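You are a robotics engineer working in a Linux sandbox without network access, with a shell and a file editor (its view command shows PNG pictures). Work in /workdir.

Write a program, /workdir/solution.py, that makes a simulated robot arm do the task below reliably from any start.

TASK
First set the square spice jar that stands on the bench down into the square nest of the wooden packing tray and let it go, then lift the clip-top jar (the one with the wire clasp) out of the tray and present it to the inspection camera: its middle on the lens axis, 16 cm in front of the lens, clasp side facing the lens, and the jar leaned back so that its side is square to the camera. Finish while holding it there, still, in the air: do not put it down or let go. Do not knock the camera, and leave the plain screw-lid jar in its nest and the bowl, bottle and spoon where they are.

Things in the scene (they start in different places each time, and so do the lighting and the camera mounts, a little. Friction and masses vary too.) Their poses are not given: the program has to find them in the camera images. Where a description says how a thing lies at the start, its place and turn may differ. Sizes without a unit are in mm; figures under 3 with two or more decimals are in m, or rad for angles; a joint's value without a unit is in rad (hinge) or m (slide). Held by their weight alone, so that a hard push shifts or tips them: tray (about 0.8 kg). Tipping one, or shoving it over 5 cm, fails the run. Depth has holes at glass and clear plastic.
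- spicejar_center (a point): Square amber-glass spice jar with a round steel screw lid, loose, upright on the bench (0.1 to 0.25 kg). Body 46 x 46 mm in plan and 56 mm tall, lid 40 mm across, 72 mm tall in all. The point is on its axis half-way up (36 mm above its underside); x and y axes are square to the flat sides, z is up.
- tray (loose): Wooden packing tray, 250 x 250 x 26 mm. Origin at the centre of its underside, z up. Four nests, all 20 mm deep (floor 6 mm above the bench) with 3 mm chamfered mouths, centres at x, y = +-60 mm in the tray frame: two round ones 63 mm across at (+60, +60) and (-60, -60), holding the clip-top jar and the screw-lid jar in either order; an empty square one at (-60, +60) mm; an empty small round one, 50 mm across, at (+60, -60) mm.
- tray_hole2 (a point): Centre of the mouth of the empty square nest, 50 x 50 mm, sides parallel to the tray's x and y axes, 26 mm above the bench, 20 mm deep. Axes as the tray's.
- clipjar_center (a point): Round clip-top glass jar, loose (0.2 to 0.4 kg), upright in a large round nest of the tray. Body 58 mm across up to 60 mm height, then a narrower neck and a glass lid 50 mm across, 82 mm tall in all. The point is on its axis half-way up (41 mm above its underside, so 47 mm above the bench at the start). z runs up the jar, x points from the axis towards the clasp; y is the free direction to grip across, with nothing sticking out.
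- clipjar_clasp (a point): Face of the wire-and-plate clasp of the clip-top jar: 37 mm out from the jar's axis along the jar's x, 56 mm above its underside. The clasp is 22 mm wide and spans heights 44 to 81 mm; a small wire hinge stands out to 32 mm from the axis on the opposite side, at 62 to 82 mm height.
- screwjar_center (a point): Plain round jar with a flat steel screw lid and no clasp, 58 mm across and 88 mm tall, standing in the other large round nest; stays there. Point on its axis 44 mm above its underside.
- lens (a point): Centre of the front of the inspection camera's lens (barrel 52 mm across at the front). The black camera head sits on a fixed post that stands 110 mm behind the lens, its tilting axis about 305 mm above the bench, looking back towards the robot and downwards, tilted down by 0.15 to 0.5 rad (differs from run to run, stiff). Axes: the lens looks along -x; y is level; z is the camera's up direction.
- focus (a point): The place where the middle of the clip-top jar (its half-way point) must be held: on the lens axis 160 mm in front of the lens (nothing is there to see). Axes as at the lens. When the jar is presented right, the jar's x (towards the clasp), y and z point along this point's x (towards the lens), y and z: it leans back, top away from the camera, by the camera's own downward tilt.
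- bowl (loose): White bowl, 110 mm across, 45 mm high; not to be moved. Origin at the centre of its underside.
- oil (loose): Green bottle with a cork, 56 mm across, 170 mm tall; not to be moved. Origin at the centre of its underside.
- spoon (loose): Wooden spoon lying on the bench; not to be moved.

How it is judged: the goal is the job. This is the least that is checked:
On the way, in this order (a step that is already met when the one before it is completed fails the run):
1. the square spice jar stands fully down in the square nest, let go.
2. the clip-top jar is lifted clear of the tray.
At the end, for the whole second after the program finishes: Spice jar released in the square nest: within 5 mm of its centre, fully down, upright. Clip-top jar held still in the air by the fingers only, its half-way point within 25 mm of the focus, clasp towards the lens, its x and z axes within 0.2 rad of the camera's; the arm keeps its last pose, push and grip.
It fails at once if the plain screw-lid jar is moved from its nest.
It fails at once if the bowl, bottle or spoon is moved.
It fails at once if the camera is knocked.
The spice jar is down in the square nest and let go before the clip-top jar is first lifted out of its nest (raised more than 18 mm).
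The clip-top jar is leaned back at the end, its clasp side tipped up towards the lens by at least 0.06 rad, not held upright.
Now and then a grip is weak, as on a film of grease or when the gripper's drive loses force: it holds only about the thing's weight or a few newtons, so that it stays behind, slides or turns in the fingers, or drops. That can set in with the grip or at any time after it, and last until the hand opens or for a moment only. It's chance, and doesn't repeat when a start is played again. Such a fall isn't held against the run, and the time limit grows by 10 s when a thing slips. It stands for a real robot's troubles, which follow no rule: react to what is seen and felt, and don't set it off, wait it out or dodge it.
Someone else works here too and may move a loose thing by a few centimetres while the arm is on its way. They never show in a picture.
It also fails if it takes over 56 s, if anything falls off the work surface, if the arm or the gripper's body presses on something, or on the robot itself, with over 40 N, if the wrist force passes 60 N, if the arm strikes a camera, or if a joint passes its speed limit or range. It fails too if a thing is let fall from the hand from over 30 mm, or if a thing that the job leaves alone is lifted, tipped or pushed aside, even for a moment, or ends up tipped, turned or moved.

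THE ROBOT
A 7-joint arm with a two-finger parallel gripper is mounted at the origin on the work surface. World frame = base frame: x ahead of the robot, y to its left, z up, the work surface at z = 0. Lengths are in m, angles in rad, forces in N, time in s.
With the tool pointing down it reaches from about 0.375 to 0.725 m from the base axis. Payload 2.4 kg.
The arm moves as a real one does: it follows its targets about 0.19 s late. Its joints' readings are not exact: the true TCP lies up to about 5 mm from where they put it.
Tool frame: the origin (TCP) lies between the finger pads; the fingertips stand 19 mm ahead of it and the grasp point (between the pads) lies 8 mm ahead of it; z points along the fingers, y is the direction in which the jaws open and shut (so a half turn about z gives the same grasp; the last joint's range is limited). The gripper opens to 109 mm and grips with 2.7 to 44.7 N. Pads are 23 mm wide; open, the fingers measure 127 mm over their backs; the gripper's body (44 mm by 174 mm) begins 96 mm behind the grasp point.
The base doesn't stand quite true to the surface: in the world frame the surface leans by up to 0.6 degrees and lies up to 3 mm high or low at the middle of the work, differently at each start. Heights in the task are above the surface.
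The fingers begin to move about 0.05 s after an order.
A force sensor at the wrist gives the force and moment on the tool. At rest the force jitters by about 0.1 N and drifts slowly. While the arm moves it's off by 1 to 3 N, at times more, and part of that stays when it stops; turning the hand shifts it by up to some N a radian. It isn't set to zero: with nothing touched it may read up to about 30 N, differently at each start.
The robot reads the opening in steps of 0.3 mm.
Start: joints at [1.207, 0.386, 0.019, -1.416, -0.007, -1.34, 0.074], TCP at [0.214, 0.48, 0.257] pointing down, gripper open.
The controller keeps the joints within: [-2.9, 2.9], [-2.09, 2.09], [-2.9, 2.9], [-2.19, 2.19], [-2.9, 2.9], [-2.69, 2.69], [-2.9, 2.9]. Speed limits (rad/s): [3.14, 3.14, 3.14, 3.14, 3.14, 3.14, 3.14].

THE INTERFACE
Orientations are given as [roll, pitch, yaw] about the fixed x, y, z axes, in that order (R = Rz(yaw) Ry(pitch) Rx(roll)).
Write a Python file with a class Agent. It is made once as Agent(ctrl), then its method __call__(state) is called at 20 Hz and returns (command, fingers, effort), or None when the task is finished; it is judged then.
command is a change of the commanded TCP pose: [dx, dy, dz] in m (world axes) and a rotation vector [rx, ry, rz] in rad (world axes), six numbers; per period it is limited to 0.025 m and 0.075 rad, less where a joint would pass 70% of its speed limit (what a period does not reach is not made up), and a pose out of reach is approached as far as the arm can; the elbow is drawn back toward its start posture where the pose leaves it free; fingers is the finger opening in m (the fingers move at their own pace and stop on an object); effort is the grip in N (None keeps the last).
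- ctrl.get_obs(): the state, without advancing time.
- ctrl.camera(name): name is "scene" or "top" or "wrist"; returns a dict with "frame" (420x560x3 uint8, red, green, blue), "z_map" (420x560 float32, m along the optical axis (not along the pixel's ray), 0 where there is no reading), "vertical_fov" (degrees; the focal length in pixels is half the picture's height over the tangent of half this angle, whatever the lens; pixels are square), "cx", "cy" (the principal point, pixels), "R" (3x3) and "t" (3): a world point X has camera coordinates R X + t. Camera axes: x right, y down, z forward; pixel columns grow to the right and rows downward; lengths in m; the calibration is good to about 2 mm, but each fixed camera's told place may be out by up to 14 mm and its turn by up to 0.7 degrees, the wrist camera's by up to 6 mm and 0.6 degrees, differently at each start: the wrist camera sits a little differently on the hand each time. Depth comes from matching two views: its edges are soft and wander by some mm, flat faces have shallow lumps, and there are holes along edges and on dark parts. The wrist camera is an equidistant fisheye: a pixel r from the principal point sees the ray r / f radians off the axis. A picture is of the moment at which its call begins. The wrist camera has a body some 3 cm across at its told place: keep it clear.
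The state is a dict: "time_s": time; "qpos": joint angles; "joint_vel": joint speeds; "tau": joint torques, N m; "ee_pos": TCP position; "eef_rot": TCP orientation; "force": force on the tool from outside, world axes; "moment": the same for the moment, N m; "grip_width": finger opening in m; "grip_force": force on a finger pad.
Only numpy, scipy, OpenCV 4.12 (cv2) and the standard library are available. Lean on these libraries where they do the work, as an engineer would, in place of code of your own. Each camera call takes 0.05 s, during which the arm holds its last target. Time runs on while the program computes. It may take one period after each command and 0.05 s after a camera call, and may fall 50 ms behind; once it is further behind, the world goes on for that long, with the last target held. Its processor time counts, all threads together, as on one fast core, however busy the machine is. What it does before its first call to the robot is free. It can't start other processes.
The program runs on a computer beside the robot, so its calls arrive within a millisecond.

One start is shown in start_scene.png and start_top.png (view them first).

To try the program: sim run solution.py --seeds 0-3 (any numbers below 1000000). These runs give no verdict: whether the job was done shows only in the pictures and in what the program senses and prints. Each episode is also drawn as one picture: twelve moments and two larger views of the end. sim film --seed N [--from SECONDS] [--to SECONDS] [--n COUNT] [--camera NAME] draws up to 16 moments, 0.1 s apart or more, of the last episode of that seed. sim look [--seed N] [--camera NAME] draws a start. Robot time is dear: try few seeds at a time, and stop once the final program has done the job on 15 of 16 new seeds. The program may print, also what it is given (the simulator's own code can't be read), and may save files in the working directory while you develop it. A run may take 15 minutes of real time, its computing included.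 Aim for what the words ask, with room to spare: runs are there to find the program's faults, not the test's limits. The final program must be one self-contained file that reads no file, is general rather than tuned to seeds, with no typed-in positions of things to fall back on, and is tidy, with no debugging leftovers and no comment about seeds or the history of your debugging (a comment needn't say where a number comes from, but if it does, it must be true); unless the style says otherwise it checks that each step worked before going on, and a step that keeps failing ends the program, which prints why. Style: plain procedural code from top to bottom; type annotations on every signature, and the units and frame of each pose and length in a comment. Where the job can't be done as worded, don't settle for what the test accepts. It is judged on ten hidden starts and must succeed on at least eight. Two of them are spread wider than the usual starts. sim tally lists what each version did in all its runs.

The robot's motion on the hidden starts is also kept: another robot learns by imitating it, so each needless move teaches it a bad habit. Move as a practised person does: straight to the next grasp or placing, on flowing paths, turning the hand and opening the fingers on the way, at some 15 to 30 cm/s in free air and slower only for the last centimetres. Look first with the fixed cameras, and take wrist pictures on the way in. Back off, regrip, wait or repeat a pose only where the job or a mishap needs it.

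View /workdir/start_scene.png

View /workdir/start_top.png

```bash
cd /workdir; ls -la; sim --help; sim run --help; sim look --help; sim film --help; nproc; python3 -c "import numpy, scipy, cv2; print(numpy.__version__, scipy.__version__, cv2.__version__)"; python3 -c "import matplotlib"
```

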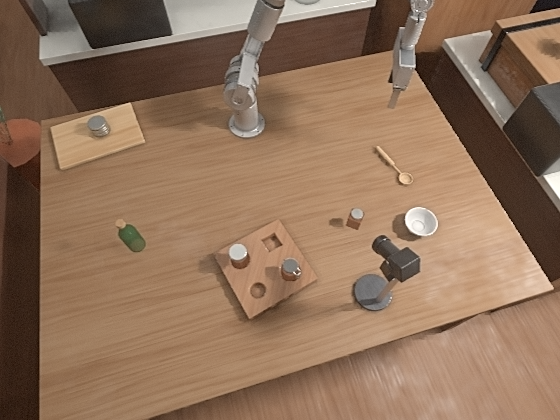

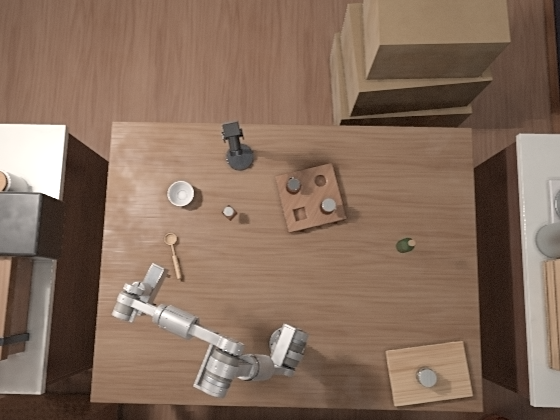

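```text
total 628
drwxr-xr-x  3 agent agent   4096 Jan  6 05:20 .
drwxr-xr-x 23 root  root    4096 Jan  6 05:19 ..
drwxr-xr-x  2 agent agent   4096 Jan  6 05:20 pics
-rw-r--r--  1 agent agent 330928 Jan  1  1970 start_scene.png
-rw-r--r--  1 agent agent 296984 Jan  1  1970 start_top.png
usage: sim [-h] {run,look,film,tally} ...

positional arguments:
  {run,look,film,tally}

options:
  -h, --help            show this help message and exit
usage: sim run [-h] [--seeds SEEDS] [--film] program

positional arguments:
  program

options:
  -h, --help     show this help message and exit
  --seeds SEEDS
  --film
usage: sim look [-h] [--seed SEED] [--camera CAMERA]

options:
  -h, --help       show this help message and exit
  --seed SEED
  --camera CAMERA
usage: sim film [-h] [--seed SEED] [--from START] [--to STOP] [--n N]
                [--camera CAMERA]

options:
  -h, --help       show this help message and exit
  --seed SEED
  --from START
  --to STOP
  --n N
  --camera CAMERA
4
2.3.5 1.16.1 4.12.0
Traceback (most recent call last):
  File "<string>", line 1, in <module>
    import matplotlib
ModuleNotFoundError: No module named 'matplotlib'
```

```bash
cd /workdir; mkdir -p dev data; cat > dev/grab.py <<'E'
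import numpy as np, pickle, time, os
class Agent:
    def __init__(s, ctrl):
        s.c=ctrl
    def __call__(s, st):
        d={'st':st}
        for n in ('scene','top','wrist'):
            d[n]=s.c.camera(n)
        k=len([f for f in os.listdir('/workdir/data') if f.startswith('start')])
        tag='%d'%(abs(hash(d['top']['t'].tobytes()))%100000)
        pickle.dump(d,open('/workdir/data/start_%s.pkl'%tag,'wb'))
        print(tag, st)
        for n in ('scene','top','wrist'):
            print(n,{k:v for k,v in d[n].items() if k not in('frame','z_map')})
        return None
E
time sim run dev/grab.py --seeds 0-1; ls data pics; sim tally
```

```text
seed 0: ran (1.45 s)
  peaks (forces smoothed over 0.04 s; joint_speed as a share of its limit): {'wrist_N': 0.03, 'joint_speed': 0.0}
  printed:
    60346 {'time_s': 0.0, 'qpos': array([ 1.20756176,  0.38571693,  0.02195235, -1.41925976, -0.00475125,
           -1.33785228,  0.07579962]), 'joint_vel': array([-0.00115481, -0.00063386, -0.00073199,  0.00064402, -0.00017575,
            0.00163599,  0.00043171]), 'tau': array([ -0.15739734, -24.29658177,  -1.09075485,   8.43780671,
            -0.3625771 ,  -0.03265134,   0.04820745]), 'ee_pos': array([0.2110756 , 0.48014677, 0.25625387]), 'eef_rot': array([-3.13805310e+00,  1.41787015e-03,  1.15320880e+00]), 'force': array([  5.22629378,   9.88502091, -16.54720833]), 'moment': array([ 0.23308085, -0.3058749 , -0.11104655]), 'grip_force': 0.0, 'grip_width': 0.10888500000000001}
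    scene {'vertical_fov': 57.16526385153806, 'cx': 287.09422295133567, 'cy': 212.65625590395987, 'R': array([[ 0.31381875,  0.94938033,  0.01395661],
           [ 0.81465486, -0.26167665, -0.51755463],
           [-0.48770407,  0.17378817, -0.85553633]]), 't': array([-0.17877757, -0.3044148 ,  1.59591618])}
    top {'vertical_fov': 46.36856628557534, 'cx': 279.9709070725737, 'cy': 212.4147443579408, 'R': array([[ 0.00529294, -0.99997355, -0.00498808],
           [-0.98924683, -0.00450696, -0.14618614],
           [ 0.14615979,  0.0057082 , -0.98924453]]), 't': array([0.01953707, 0.5308345 , 2.04316766])}
    wrist {'vertical_fov': 64.92507538084502, 'cx': 280.92419923712606, 'cy': 207.11624937603372, 'R': array([[ 0.91425091, -0.40513149, -0.0037069 ],
           [-0.38817309, -0.87852866,  0.27840447],
           [-0.11604704, -0.25309262, -0.96045677]]), 't': array([-0.0149956 ,  0.46717671,  0.56700885])}
seed 1: ran (1.45 s)
  peaks (forces smoothed over 0.04 s; joint_speed as a share of its limit): {'wrist_N': 0.21, 'joint_speed': 0.0}
  printed:
    55516 {'time_s': 0.0, 'qpos': array([ 1.20923611,  0.38574445,  0.02192035, -1.41639942, -0.00475053,
           -1.33782703,  0.07631403]), 'joint_vel': array([-0.00386224, -0.00046503,  0.00186624,  0.00128668,  0.00726989,
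            0.00178819,  0.00367258]), 'tau': array([-2.29516034e-01, -2.40221007e+01, -1.00732882e+00,  1.04575246e+01,
           -3.39806112e-01,  7.11387788e-03,  4.01841119e-02]), 'ee_pos': array([0.21067937, 0.48157941, 0.25723167]), 'eef_rot': array([-3.13784980e+00, -1.43076095e-03,  1.15431524e+00]), 'force': array([ 1.42786258, -9.53769663, -4.26999776]), 'moment': array([-0.09985824,  0.0306395 , -0.11893977]), 'grip_force': 0.0, 'grip_width': 0.10888500000000001}
    scene {'vertical_fov': 57.16526385153806, 'cx': 287.09422295133567, 'cy': 212.65625590395987, 'R': array([[ 0.31733623,  0.94827739, -0.00822831],
           [ 0.82793375, -0.2812739 , -0.4851914 ],
           [-0.46241044,  0.14715631, -0.87436926]]), 't': array([-0.18410933, -0.35730831,  1.56897712])}
    top {'vertical_fov': 46.36856628557534, 'cx': 279.9709070725737, 'cy': 212.4147443579408, 'R': array([[ 0.01457425, -0.99984546,  0.00983111],
           [-0.98967602, -0.01582663, -0.1424461 ],
           [ 0.14257968, -0.00765357, -0.98975374]]), 't': array([0.02299145, 0.52642832, 2.01993649])}
    wrist {'vertical_fov': 64.92507538084502, 'cx': 280.92419923712606, 'cy': 207.11624937603372, 'R': array([[ 0.91472014, -0.4040691 , -0.00390274],
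           [-0.38743088, -0.8797176 ,  0.27567055],
           [-0.11482326, -0.25064936, -0.96124426]]), 't': array([-0.01454946,  0.46911709,  0.56706865])}
2 run
data:
start_55516.pkl
start_60346.pkl

pics:
version 1, dev/grab.py: 2 runs, on seeds 0-1; peak wrist force 0 N, highest fall 0 mm, largest shift of a thing to be left alone 0 mm
The program as it stands hasn't run.

real	0m3.506s
user	0m0.030s
sys	0m0.000s
```

```bash
cd /workdir; sim run dev/grab.py --seeds 2-11 | grep -E "^seed|^    [0-9]+ " | cut -c1-30; sim look --seed 0; sim look --seed 0 --camera wrist; ls pics data
```

```text
seed 2: ran (1.45 s)
    95373 {'time_s': 0.0, 'qpo
seed 3: ran (1.45 s)
    13206 {'time_s': 0.0, 'qpo
seed 4: ran (1.45 s)
    12375 {'time_s': 0.0, 'qpo
seed 5: ran (1.45 s)
    53735 {'time_s': 0.0, 'qpo
seed 6: ran (1.45 s)
    46545 {'time_s': 0.0, 'qpo
seed 7: ran (1.45 s)
    31544 {'time_s': 0.0, 'qpo
seed 8: ran (1.45 s)
    71776 {'time_s': 0.0, 'qpo
seed 9: ran (1.45 s)
    15863 {'time_s': 0.0, 'qpo
seed 10: ran (1.45 s)
    95247 {'time_s': 0.0, 'qpo
seed 11: ran (1.45 s)
    33552 {'time_s': 0.0, 'qpo
picture: /workdir/pics/look_1.png
picture: /workdir/pics/look_2.png
data:
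start_12375.pkl
start_13206.pkl
start_15863.pkl
start_31544.pkl
start_33552.pkl
start_46545.pkl
start_53735.pkl
start_55516.pkl
start_60346.pkl
start_71776.pkl
start_95247.pkl
start_95373.pkl

pics:
look_1.png
look_2.png
```

```bash
cd /workdir/data; i=0; for t in 60346 55516 95373 13206 12375 53735 46545 31544 71776 15863 95247 33552; do mv start_$t.pkl s$i.pkl; i=$((i+1)); done; cd ..; cat > dev/m.py <<'E'
import pickle,cv2,numpy as np
D=[pickle.load(open(f'data/s{i}.pkl','rb')) for i in range(12)]
for n in('scene','top'):
    im=[d[n]['frame'][:,:,::-1] for d in D]
    cv2.imwrite(f'pics/m_{n}.png',np.vstack([np.hstack(im[i*3:i*3+3]) for i in range(4)]))
E
python3 dev/m.py
```

View /workdir/pics/m_scene.png

View /workdir/pics/m_top.png

View /workdir/pics/look_2.png

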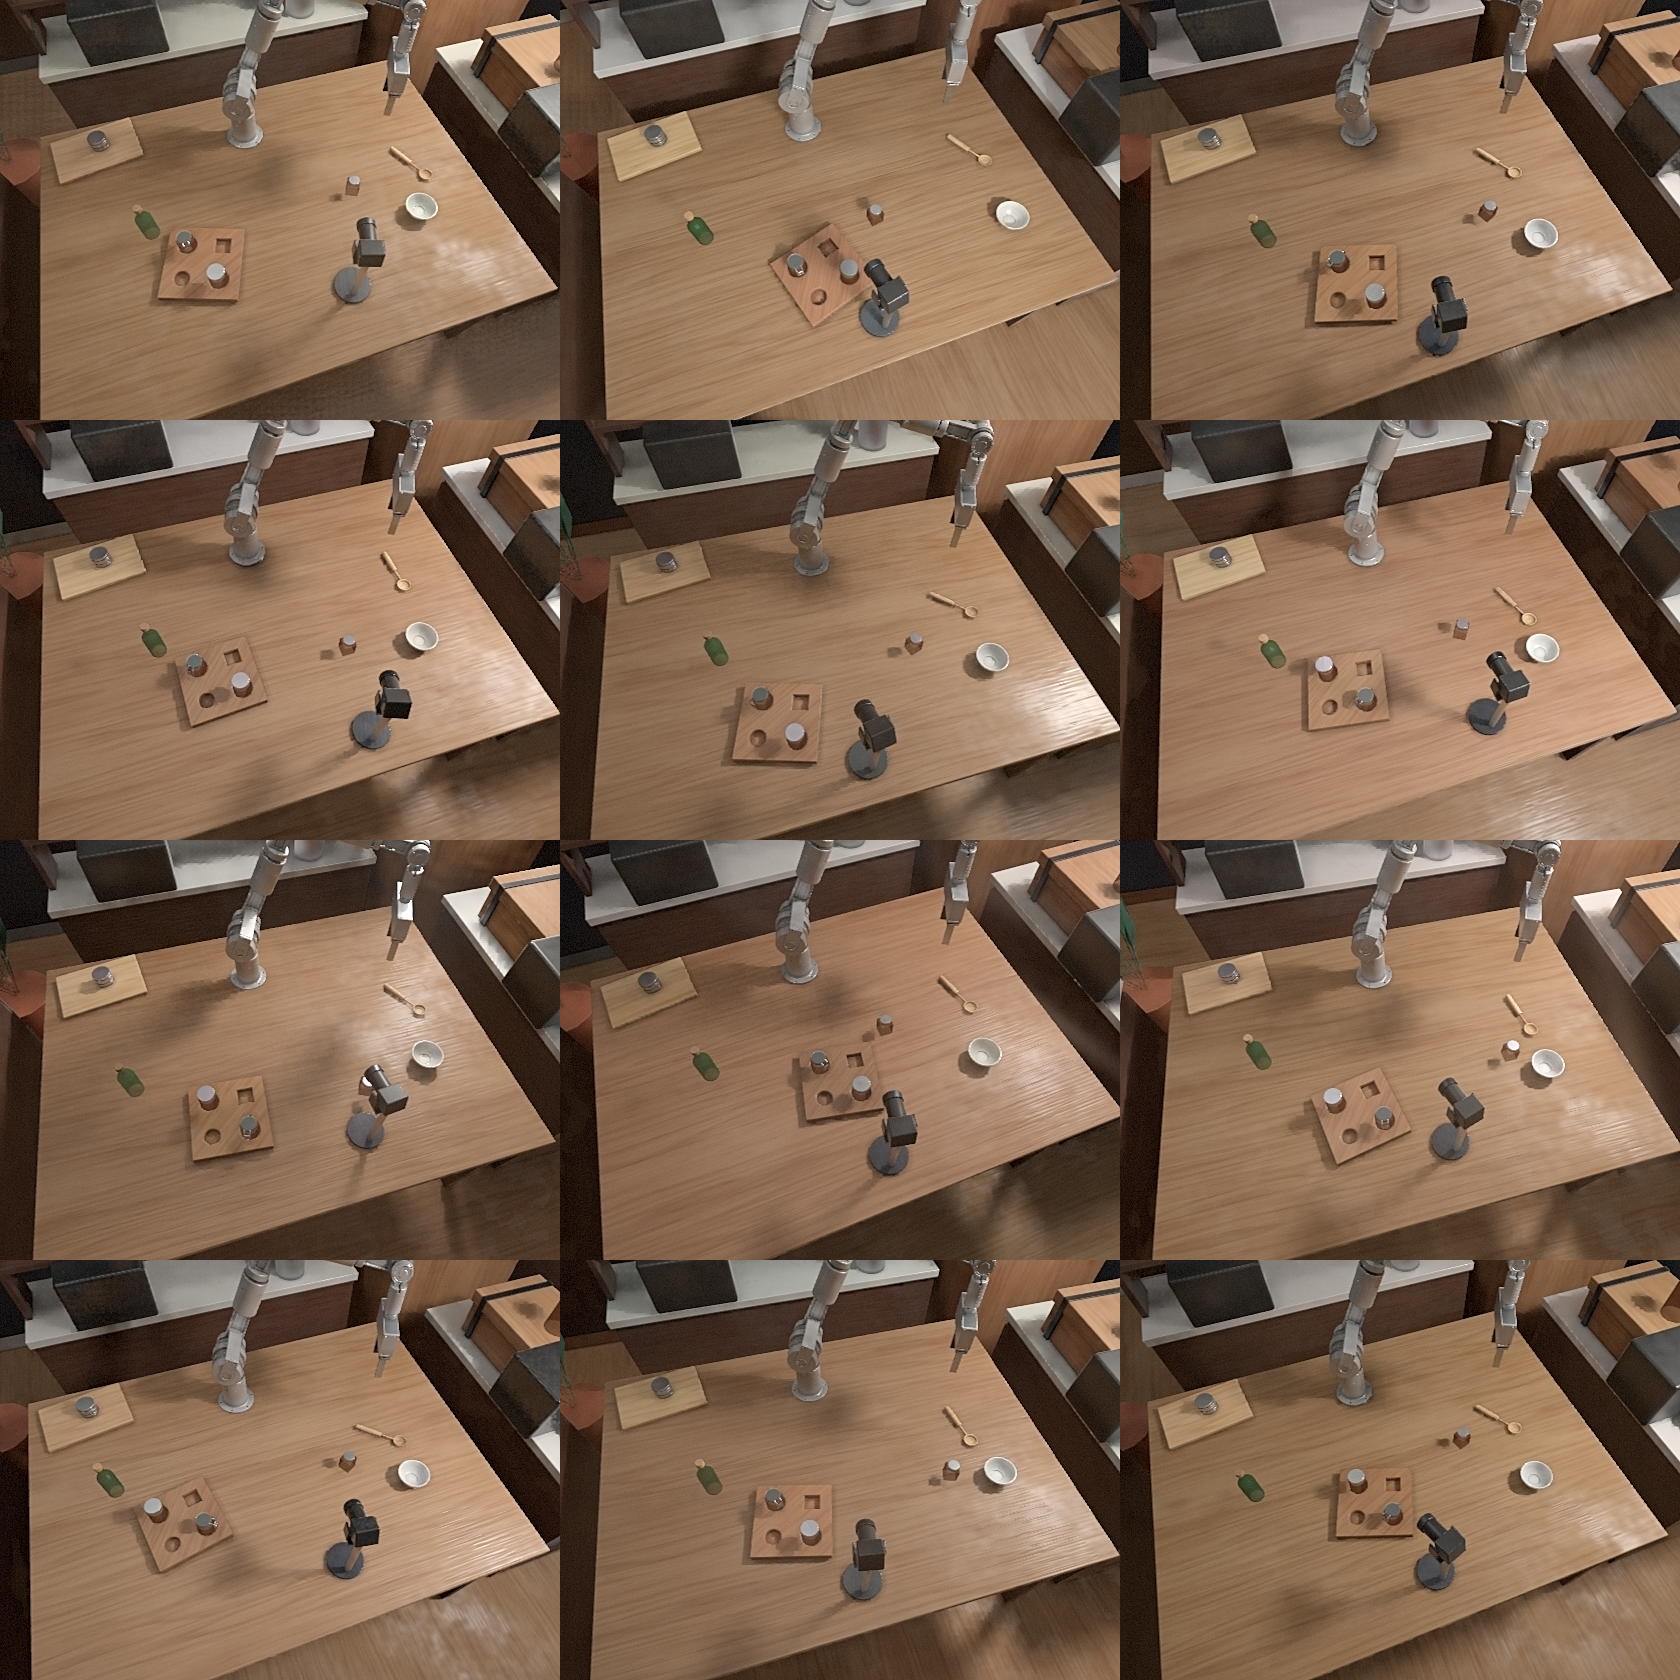

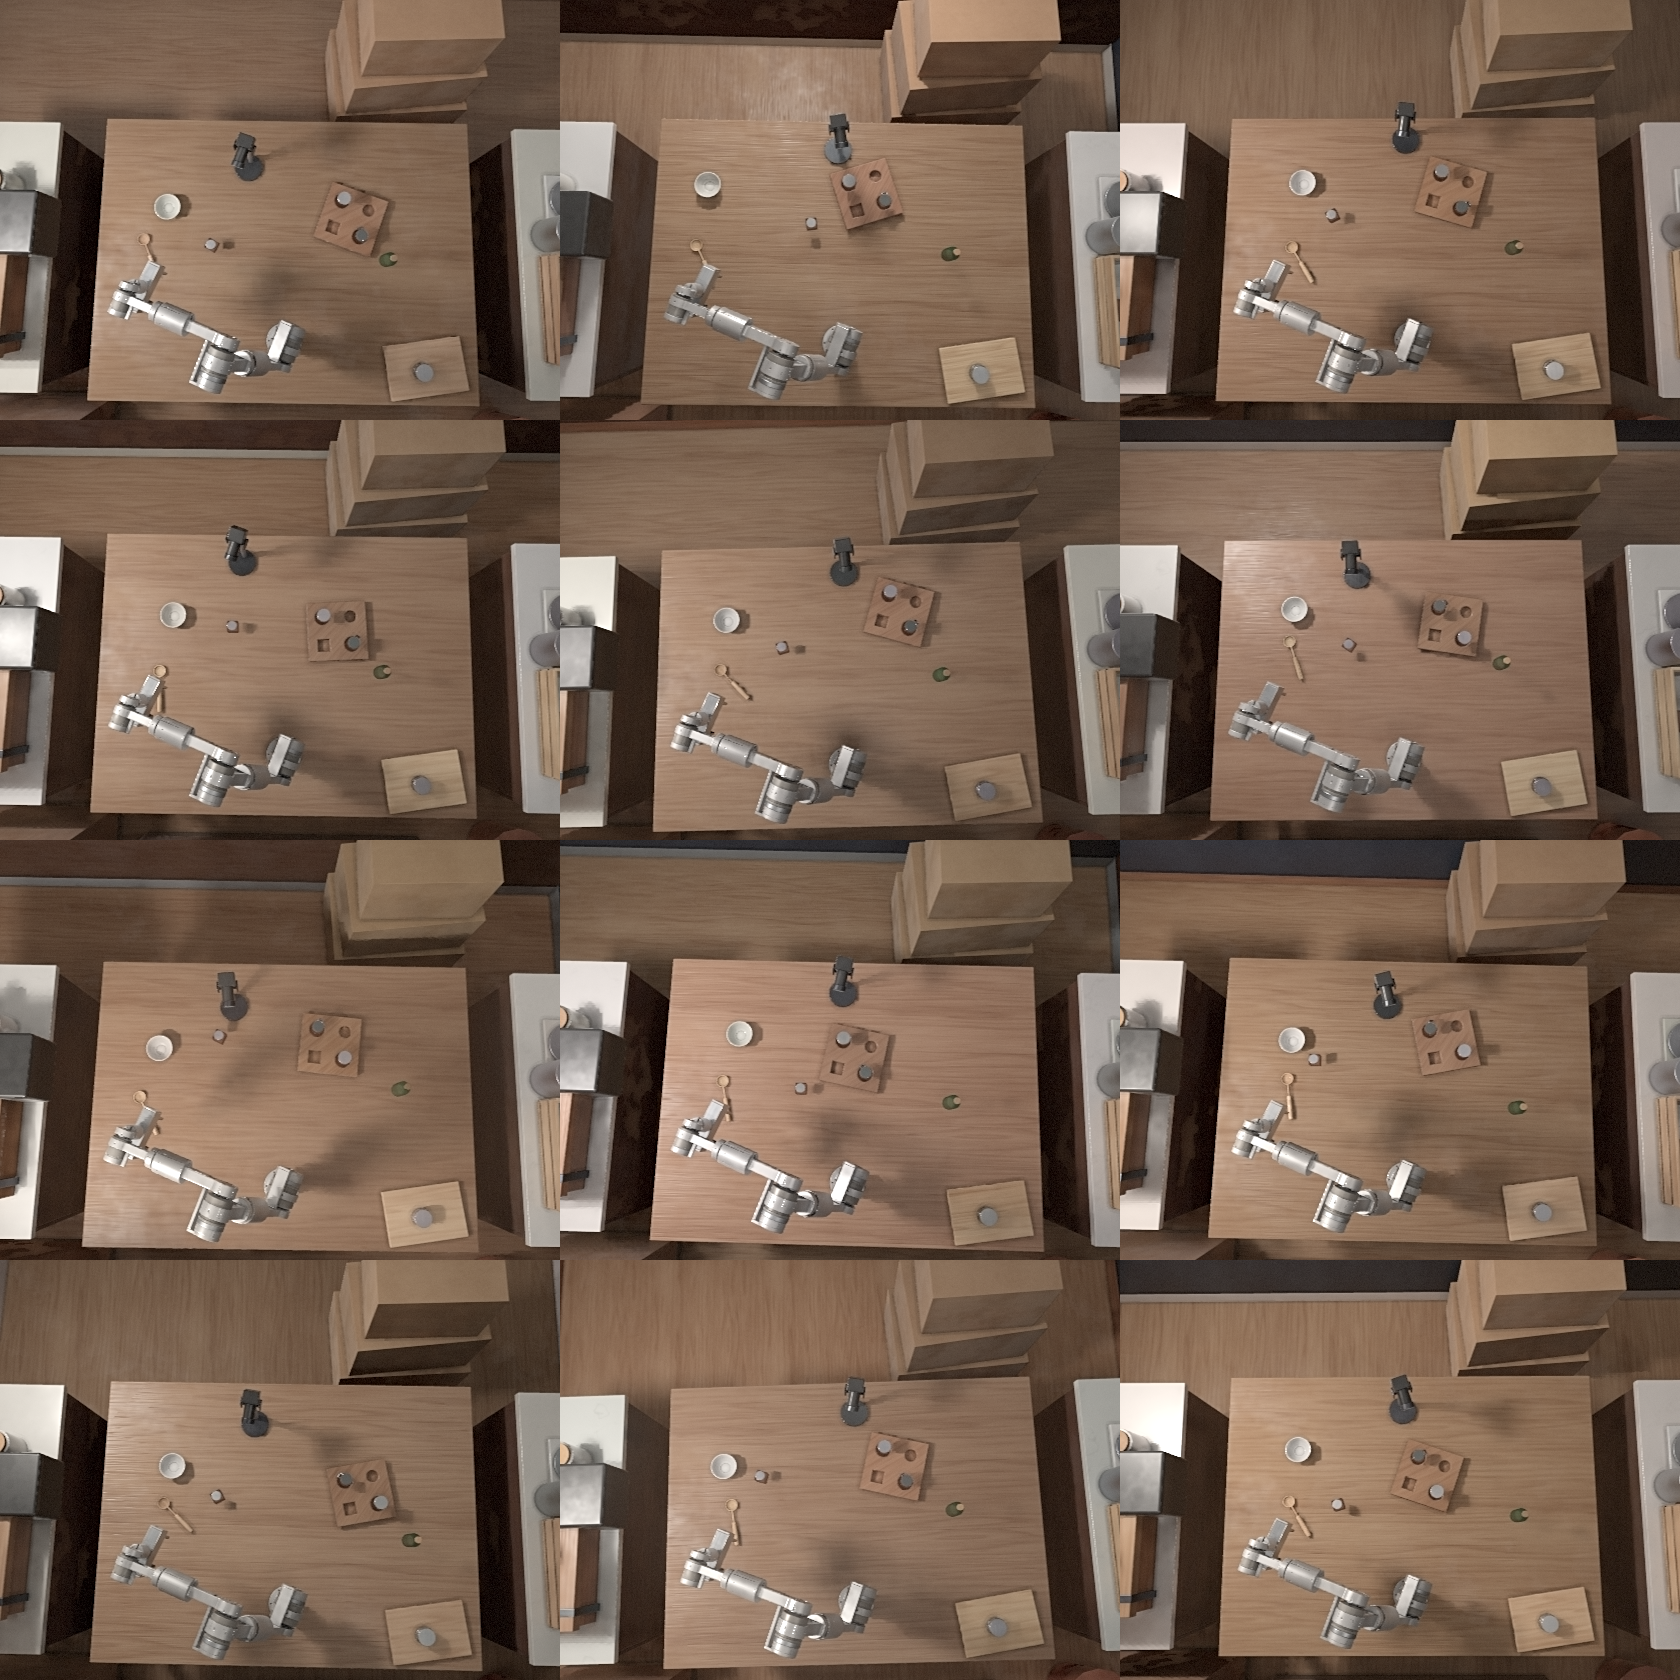

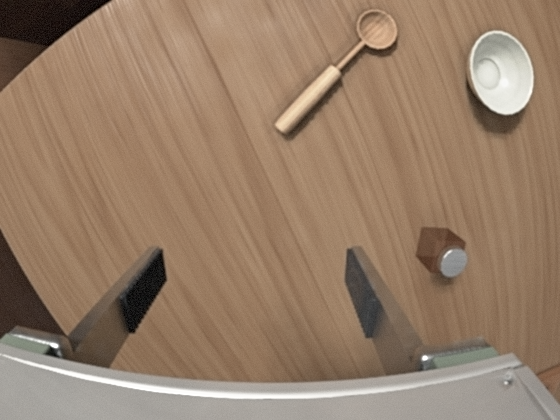

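```bash
cd /workdir; cat > dev/u.py <<'E'
import pickle,cv2,numpy as np
from scipy.spatial.transform import Rotation as Rot
np.set_printoptions(precision=4,suppress=True,linewidth=160)
def cloud(c,fish=False):
    f=210/np.tan(np.radians(c['vertical_fov'])/2)
    v,u=np.mgrid[:420,:560]
    x=(u-c['cx'])/f;y=(v-c['cy'])/f
    if fish:
        r=np.hypot(x,y)+1e-9; k=np.tan(r)/r; x=x*k;y=y*k
    z=c['z_map']
    P=np.dstack([x*z,y*z,z])
    return (P-c['t'])@c['R'], z>0
def hm(P,ok,lo=-.02,hi=.1):
    im=cv2.applyColorMap(np.clip((P[...,2]-lo)/(hi-lo)*255,0,255).astype(np.uint8),cv2.COLORMAP_TURBO); im[~ok]=0
    return im
def up(im,k,i=cv2.INTER_NEAREST): return cv2.resize(im,None,fx=k,fy=k,interpolation=i)
E
cat > dev/m2.py <<'E'
from u import *
rows=[]
for i in (1,6):
    d=pickle.load(open(f'data/s{i}.pkl','rb'))
    for n,(x0,y0) in (('scene',(170,175)),('top',(150,100))):
        P,ok=cloud(d[n]); sl=np.s_[y0:y0+150,x0:x0+220]
        rows.append(np.hstack([up(d[n]['frame'][sl][:,:,::-1],3,cv2.INTER_CUBIC),up(hm(P,ok)[sl],3),up(hm(P,ok,.2,.38)[sl],3)]))
cv2.imwrite('pics/a.png',np.vstack(rows))
for i in range(12):
    d=pickle.load(open(f'data/s{i}.pkl','rb'));st=d['st'];c=d['wrist']
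    R=Rot.from_euler('xyz',st['eef_rot']).as_matrix()
    print(R.T@(-c['R'].T@c['t']-st['ee_pos']), Rot.from_matrix(R.T@c['R'].T).as_euler('xyz'),[-d[n]['R'].T@d[n]['t'] for n in('scene','top')])
P,ok=cloud(c,True)
cv2.imwrite('pics/b.png',np.hstack([c['frame'][:,:,::-1],hm(P,ok),hm(P,ok,-.01,.01)]))
E
python3 dev/m2.py
```

View /workdir/pics/a.png

View /workdir/pics/b.png

```text
[ 0.0819  0.0175 -0.1584] [-0.2807 -0.0002  1.5703] [array([ 1.0824, -0.1873,  1.2103]), array([0.2264, 0.0103, 2.0989])]
[ 0.0819  0.0174 -0.1584] [-0.2807 -0.0002  1.5703] [array([ 1.0798, -0.1568,  1.197 ]), array([0.2327, 0.0468, 2.074 ])]
[ 0.0818  0.0175 -0.1584] [-0.2808 -0.0002  1.5704] [array([ 1.0501, -0.1562,  1.1946]), array([ 0.2167, -0.0013,  2.0807])]
[ 0.0819  0.0175 -0.1584] [-0.2807 -0.0001  1.5703] [array([ 1.0599, -0.1497,  1.1994]), array([0.2273, 0.0041, 2.1081])]
[ 0.0818  0.0175 -0.1584] [-0.2808 -0.0002  1.5704] [array([ 1.1015, -0.1559,  1.1978]), array([0.2461, 0.019 , 2.0967])]
[ 0.0819  0.0175 -0.1584] [-0.2807 -0.0002  1.5705] [array([ 1.0984, -0.1646,  1.1996]), array([0.2239, 0.004 , 2.1011])]
[ 0.0819  0.0175 -0.1584] [-0.2808 -0.0002  1.5704] [array([ 1.0948, -0.148 ,  1.2107]), array([0.2266, 0.0254, 2.079 ])]
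[ 0.0819  0.0175 -0.1585] [-0.2806 -0.0002  1.5703] [array([ 1.0497, -0.1771,  1.1814]), array([0.1886, 0.0037, 2.0821])]
[ 0.0818  0.0175 -0.1584] [-0.2808 -0.0002  1.5703] [array([ 1.0904, -0.1357,  1.1954]), array([0.2268, 0.0345, 2.1136])]
[ 0.0818  0.0175 -0.1583] [-0.2809 -0.0002  1.5704] [array([ 1.0566, -0.1518,  1.2047]), array([0.2535, 0.0292, 2.0937])]
[ 0.0818  0.0175 -0.1584] [-0.2807 -0.0001  1.5703] [array([ 1.1009, -0.1645,  1.1811]), array([0.2308, 0.0026, 2.0976])]
[ 0.0819  0.0175 -0.1584] [-0.2807 -0.0002  1.5704] [array([ 1.0579, -0.1595,  1.2108]), array([0.2184, 0.0304, 2.1055])]
```

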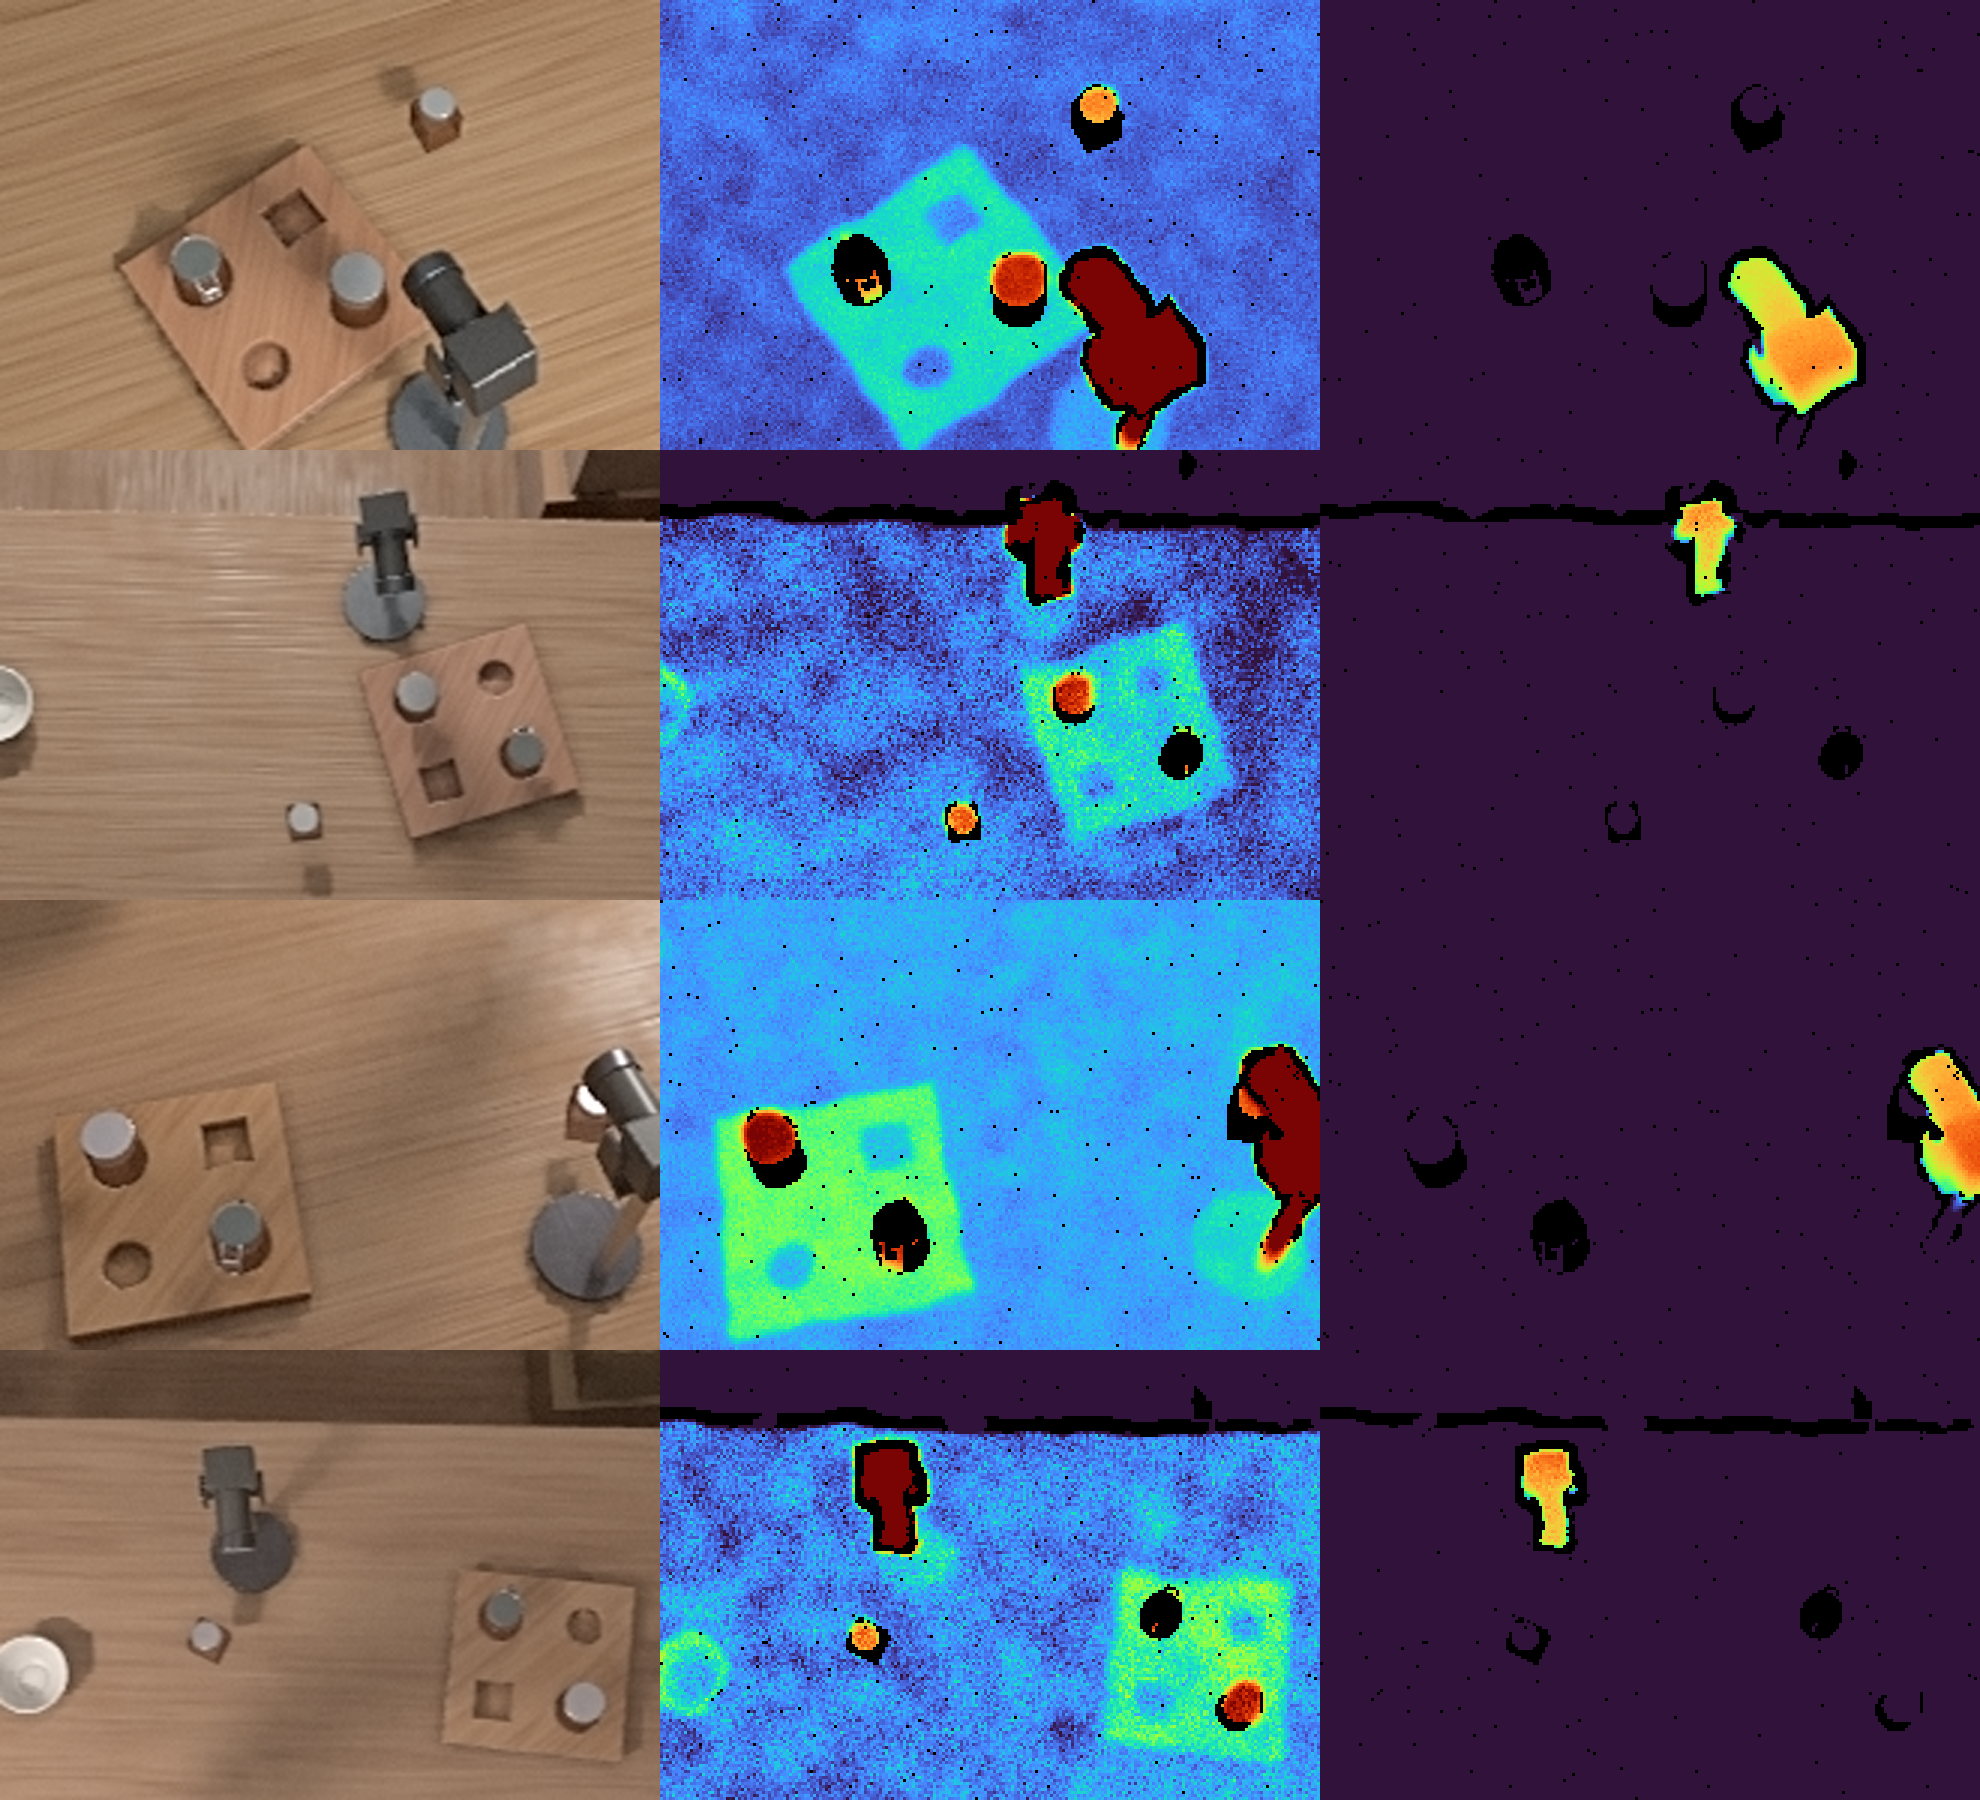

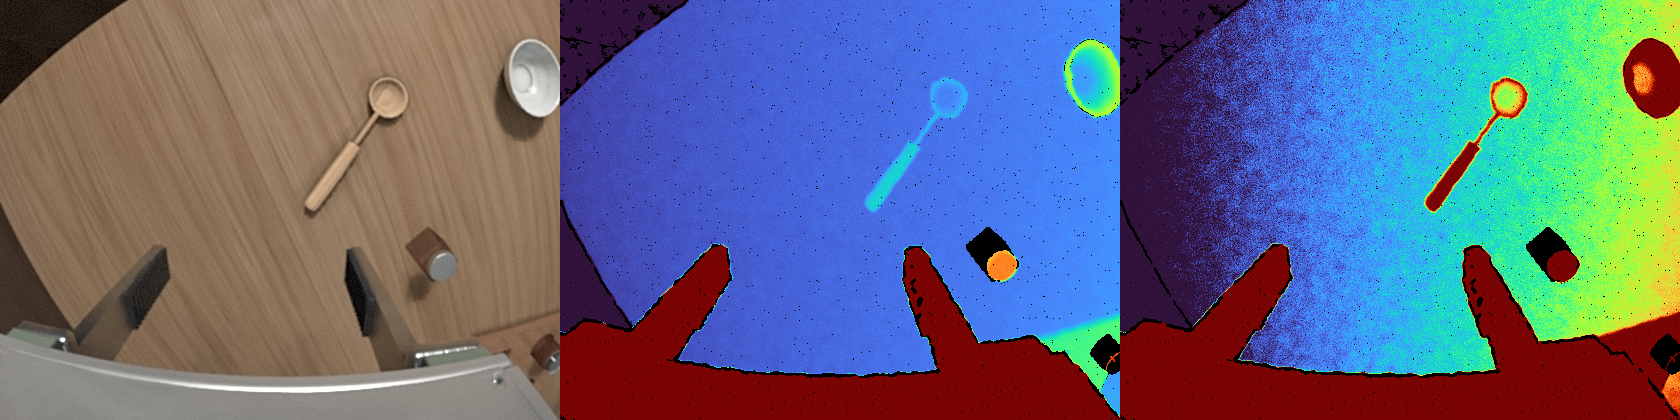

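```bash
cd /workdir; cat > dev/m3.py <<'E'
from u import *
def plot(pts,cols,ax,lim,k=5000):
    (a0,a1),(b0,b1)=lim
    im=np.full((int((b1-b0)*k),int((a1-a0)*k),3),255,np.uint8)
    for g in np.arange(-.2,.2,.01):
        c=(150,150,150) if abs(g)<1e-6 else (225,225,225)
        cv2.line(im,(int((g-a0)*k),0),(int((g-a0)*k),9999),c); cv2.line(im,(0,int((g-b0)*k)),(9999,int((g-b0)*k)),c)
    for p,c in zip(pts,cols):
        u=((p[:,ax[0]]-a0)*k).astype(int);v=((p[:,ax[1]]-b0)*k).astype(int)
        m=(u>=0)&(v>=0)&(u<im.shape[1])&(v<im.shape[0]); im[v[m],u[m]]=c
    return im
pts=[];crops=[]
for i in range(12):
    d=pickle.load(open(f'data/s{i}.pkl','rb'));st=d['st'];c=d['wrist']
    R=Rot.from_euler('xyz',st['eef_rot']).as_matrix()
    P,ok=cloud(c,True);T=(P-st['ee_pos'])@R
    m=ok&(T[...,2]<.05); pts.append(T[m])
    if i<3: crops.append(np.hstack([up(c['frame'][220:,30:470,::-1],2,cv2.INTER_CUBIC),up(hm(T[...,[1,2,0]],ok,-.03,.03)[220:,30:470],2)]))
cols=[(255,0,0),(0,0,255),(0,160,0)]
cv2.imwrite('pics/a.png',np.hstack([plot(pts[:3],cols,(1,2),((-.11,.11),(-.14,.04))),plot(pts[:3],cols,(0,2),((-.04,.06),(-.14,.04)))]))
cv2.imwrite('pics/b.png',np.vstack(crops))
E
python3 dev/m3.py
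```

View /workdir/pics/a.png

View /workdir/pics/b.png

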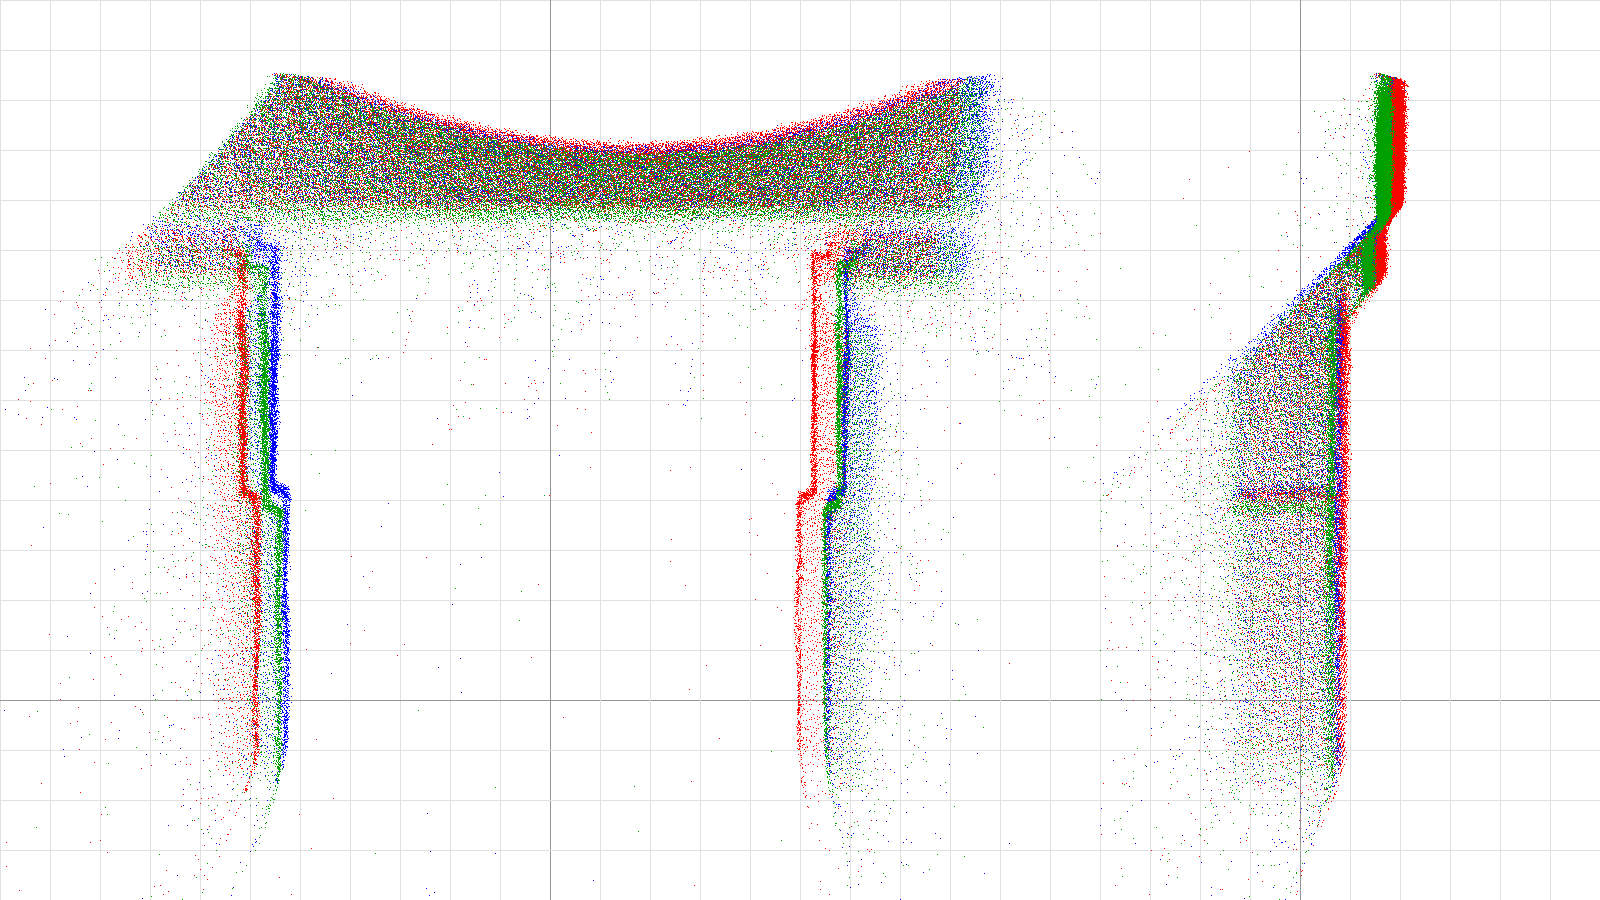

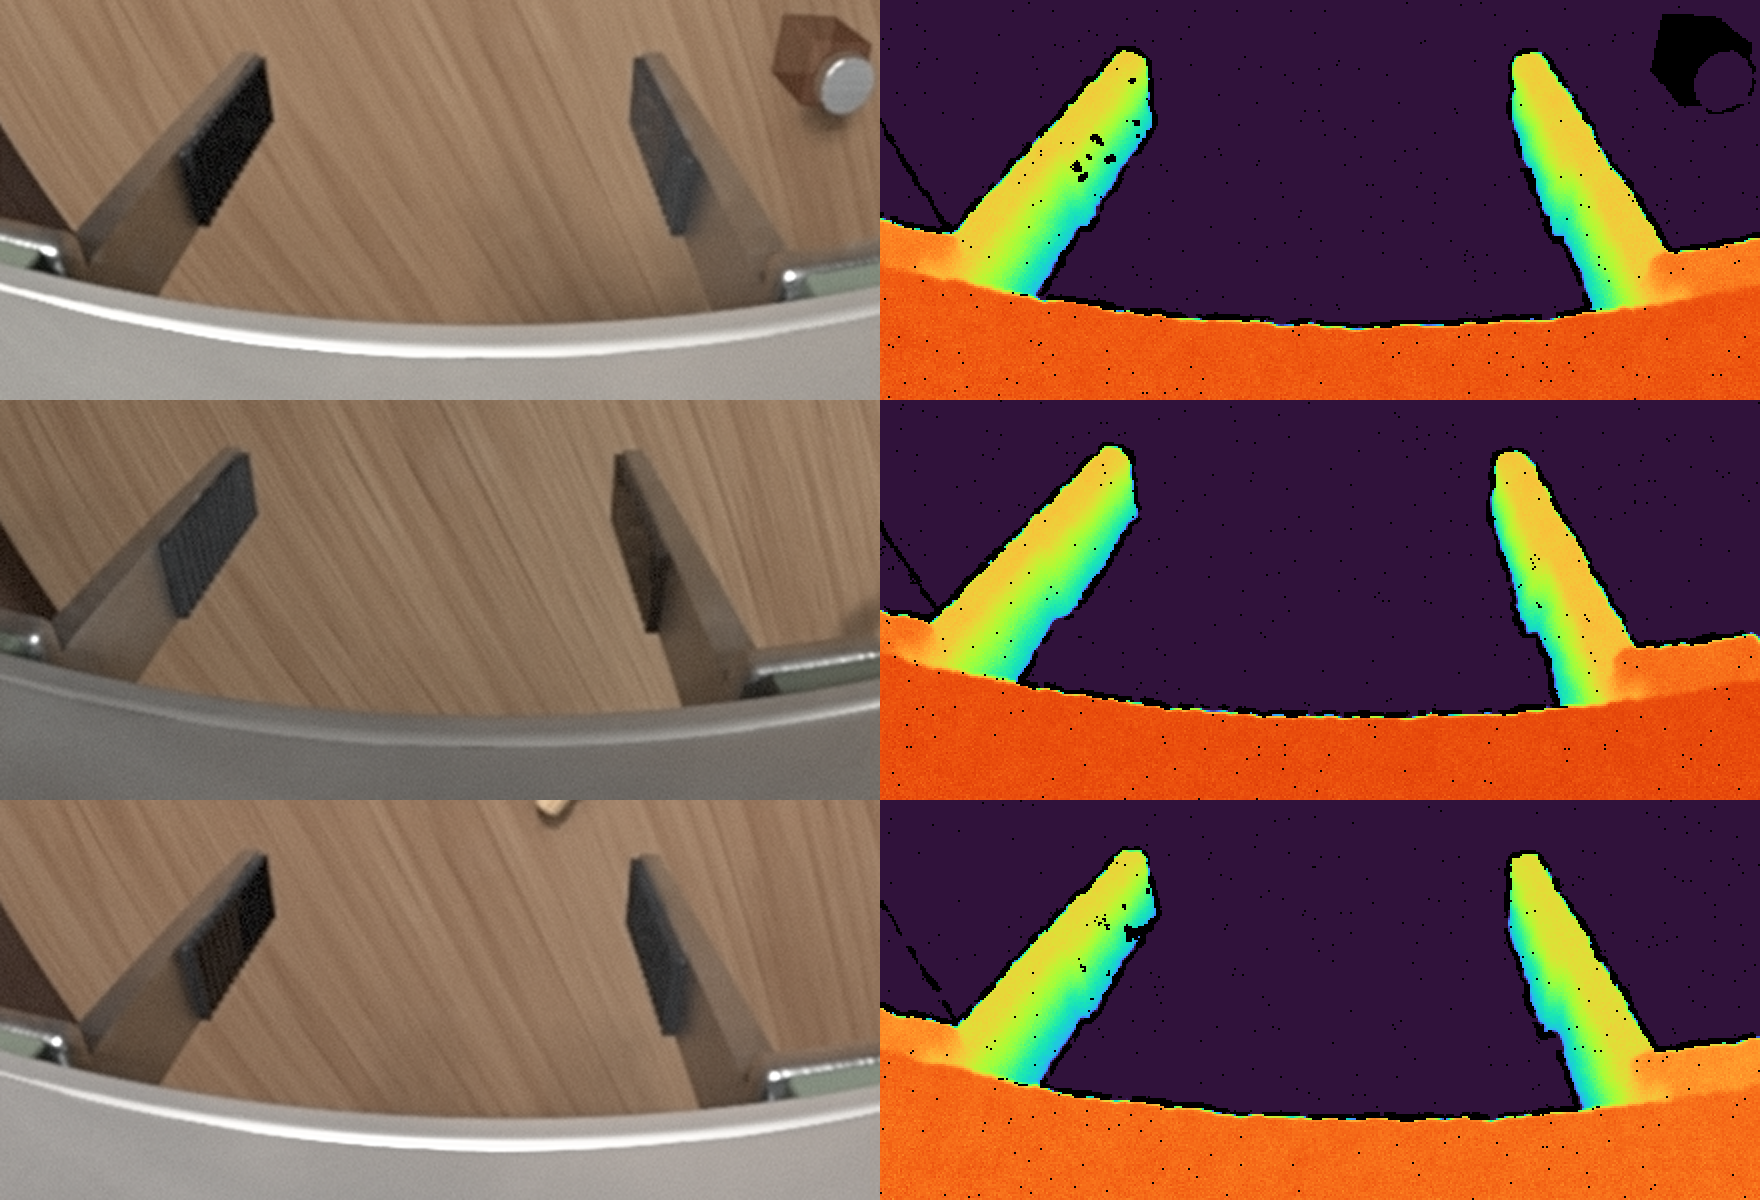

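```bash
cd /workdir; cat > dev/m4.py <<'E'
from u import *
from scipy.optimize import least_squares
out=[]
for i in range(12):
    d=pickle.load(open(f'data/s{i}.pkl','rb'));st=d['st'];c=d['wrist']
    R=Rot.from_euler('xyz',st['eef_rot']).as_matrix()
    P,ok=cloud(c,True);T=((P-st['ee_pos'])@R)[ok]
    b=T[(T[:,2]<-.104)&(T[:,0]>.005)&(abs(T[:,1])<.06)&(T[:,2]>-.13)]
    k=np.linalg.lstsq(np.c_[np.ones(len(b)),b[:,1],b[:,2]+.11],b[:,0],rcond=None)[0]
    r=[k[0]*1e3,np.degrees(k[1]),np.degrees(k[2])]
    dx=k[0]-.019
    for s in(-1,1):
        f=T[(abs(T[:,0]-dx+.002)<.006)&(abs(T[:,1]*s-.056)<.012)&(T[:,2]>-.07)&(T[:,2]<.003)]
        fn=lambda p:f[:,1]*s-(p[0]+p[1]*f[:,2]+p[2]/(1+np.exp((f[:,2]-p[3])/.0007)))
        q=least_squares(fn,[np.median(f[:,1]*s),0,.003,-.04],loss='soft_l1',f_scale=.0003,x_scale=[1,10,1,3]).x
        r+=[q[0]*1e3,np.degrees(q[1]),q[2]*1e3,q[3]*1e3]
    W=P[ok];W=W[abs(W[:,2])<.02];W=W[np.linalg.norm(W[:,:2]-[.3,.4],axis=1)<.3]
    A=np.c_[np.ones(len(W)),W[:,:2]-[.3,.4]];m=np.ones(len(W),bool)
    for _ in range(4):
        k=np.linalg.lstsq(A[m],W[m,2],rcond=None)[0];m=abs(A@k-W[:,2])<.003
    r+=[k[0]*1e3,np.degrees(k[1]),np.degrees(k[2])]
    out.append(r)
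np.set_printoptions(precision=2)
o=np.array(out);print(o);print(o.mean(0));print(o.std(0));print(o[:,3]+o[:,7])
E
python3 dev/m4.py
```

```text
[[ 18.39   0.22  -0.51  52.99   0.45   2.74 -42.14  55.35  -0.59   3.04 -41.06   9.27  -0.38   0.5 ]
 [ 19.39   0.28  -0.39  58.82   0.5    3.01 -40.97  49.71   0.11   3.27 -40.74   6.27  -0.55  -0.02]
 [ 16.82  -0.17  -0.31  54.07  -0.45   2.42 -38.59  54.99   0.04   2.82 -38.76   3.     0.47   0.39]
 [ 22.16   0.13   0.35  54.28   0.18   2.82 -42.97  53.9   -0.09   3.11 -42.38   3.36   0.39   0.22]
 [ 22.71   0.44   0.71  54.76   0.18   2.58 -35.45  53.94  -0.5    2.54 -35.35   2.48  -0.4   -0.12]
 [ 25.43  -0.     2.6   53.42   0.63   3.47 -36.12  55.59   0.22   3.04 -36.43   1.43   0.16   0.58]
 [ 21.53   0.22   0.38  52.73  -0.04   2.68 -44.74  55.32  -1.     2.42 -44.08  12.52  -0.53   0.1 ]
 [ 21.49   0.43  -0.    56.53  -0.     2.74 -40.9   52.3   -0.45   2.43 -41.12   7.63   0.35   0.19]
 [ 19.84  -0.2    0.08  56.89  -0.46   2.79 -39.8   52.24   0.49   3.16 -40.7    3.3    0.15  -0.18]
 [ 20.88   0.11   0.51  52.27  -0.19   2.93 -40.98  56.44   0.24   2.94 -40.99   3.52  -0.02   0.17]
 [ 17.89   0.22  -0.08  58.59   0.25   2.8  -37.16  50.12  -0.45   2.81 -36.68   4.1   -0.54   0.43]
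 [ 16.66   0.08  -0.58  53.16  -0.08   3.11 -36.52  55.77   0.04   2.73 -37.45  -3.85   0.75  -0.39]]
[ 20.27   0.15   0.23  54.88   0.08   2.84 -39.69  53.81  -0.16   2.86 -39.64   4.42  -0.01   0.16]
[2.49 0.19 0.82 2.18 0.34 0.26 2.82 2.14 0.42 0.27 2.56 3.97 0.44 0.28]
[108.34 108.53 109.05 108.18 108.7  109.01 108.04 108.83 109.12 108.71 108.72 108.93]
```

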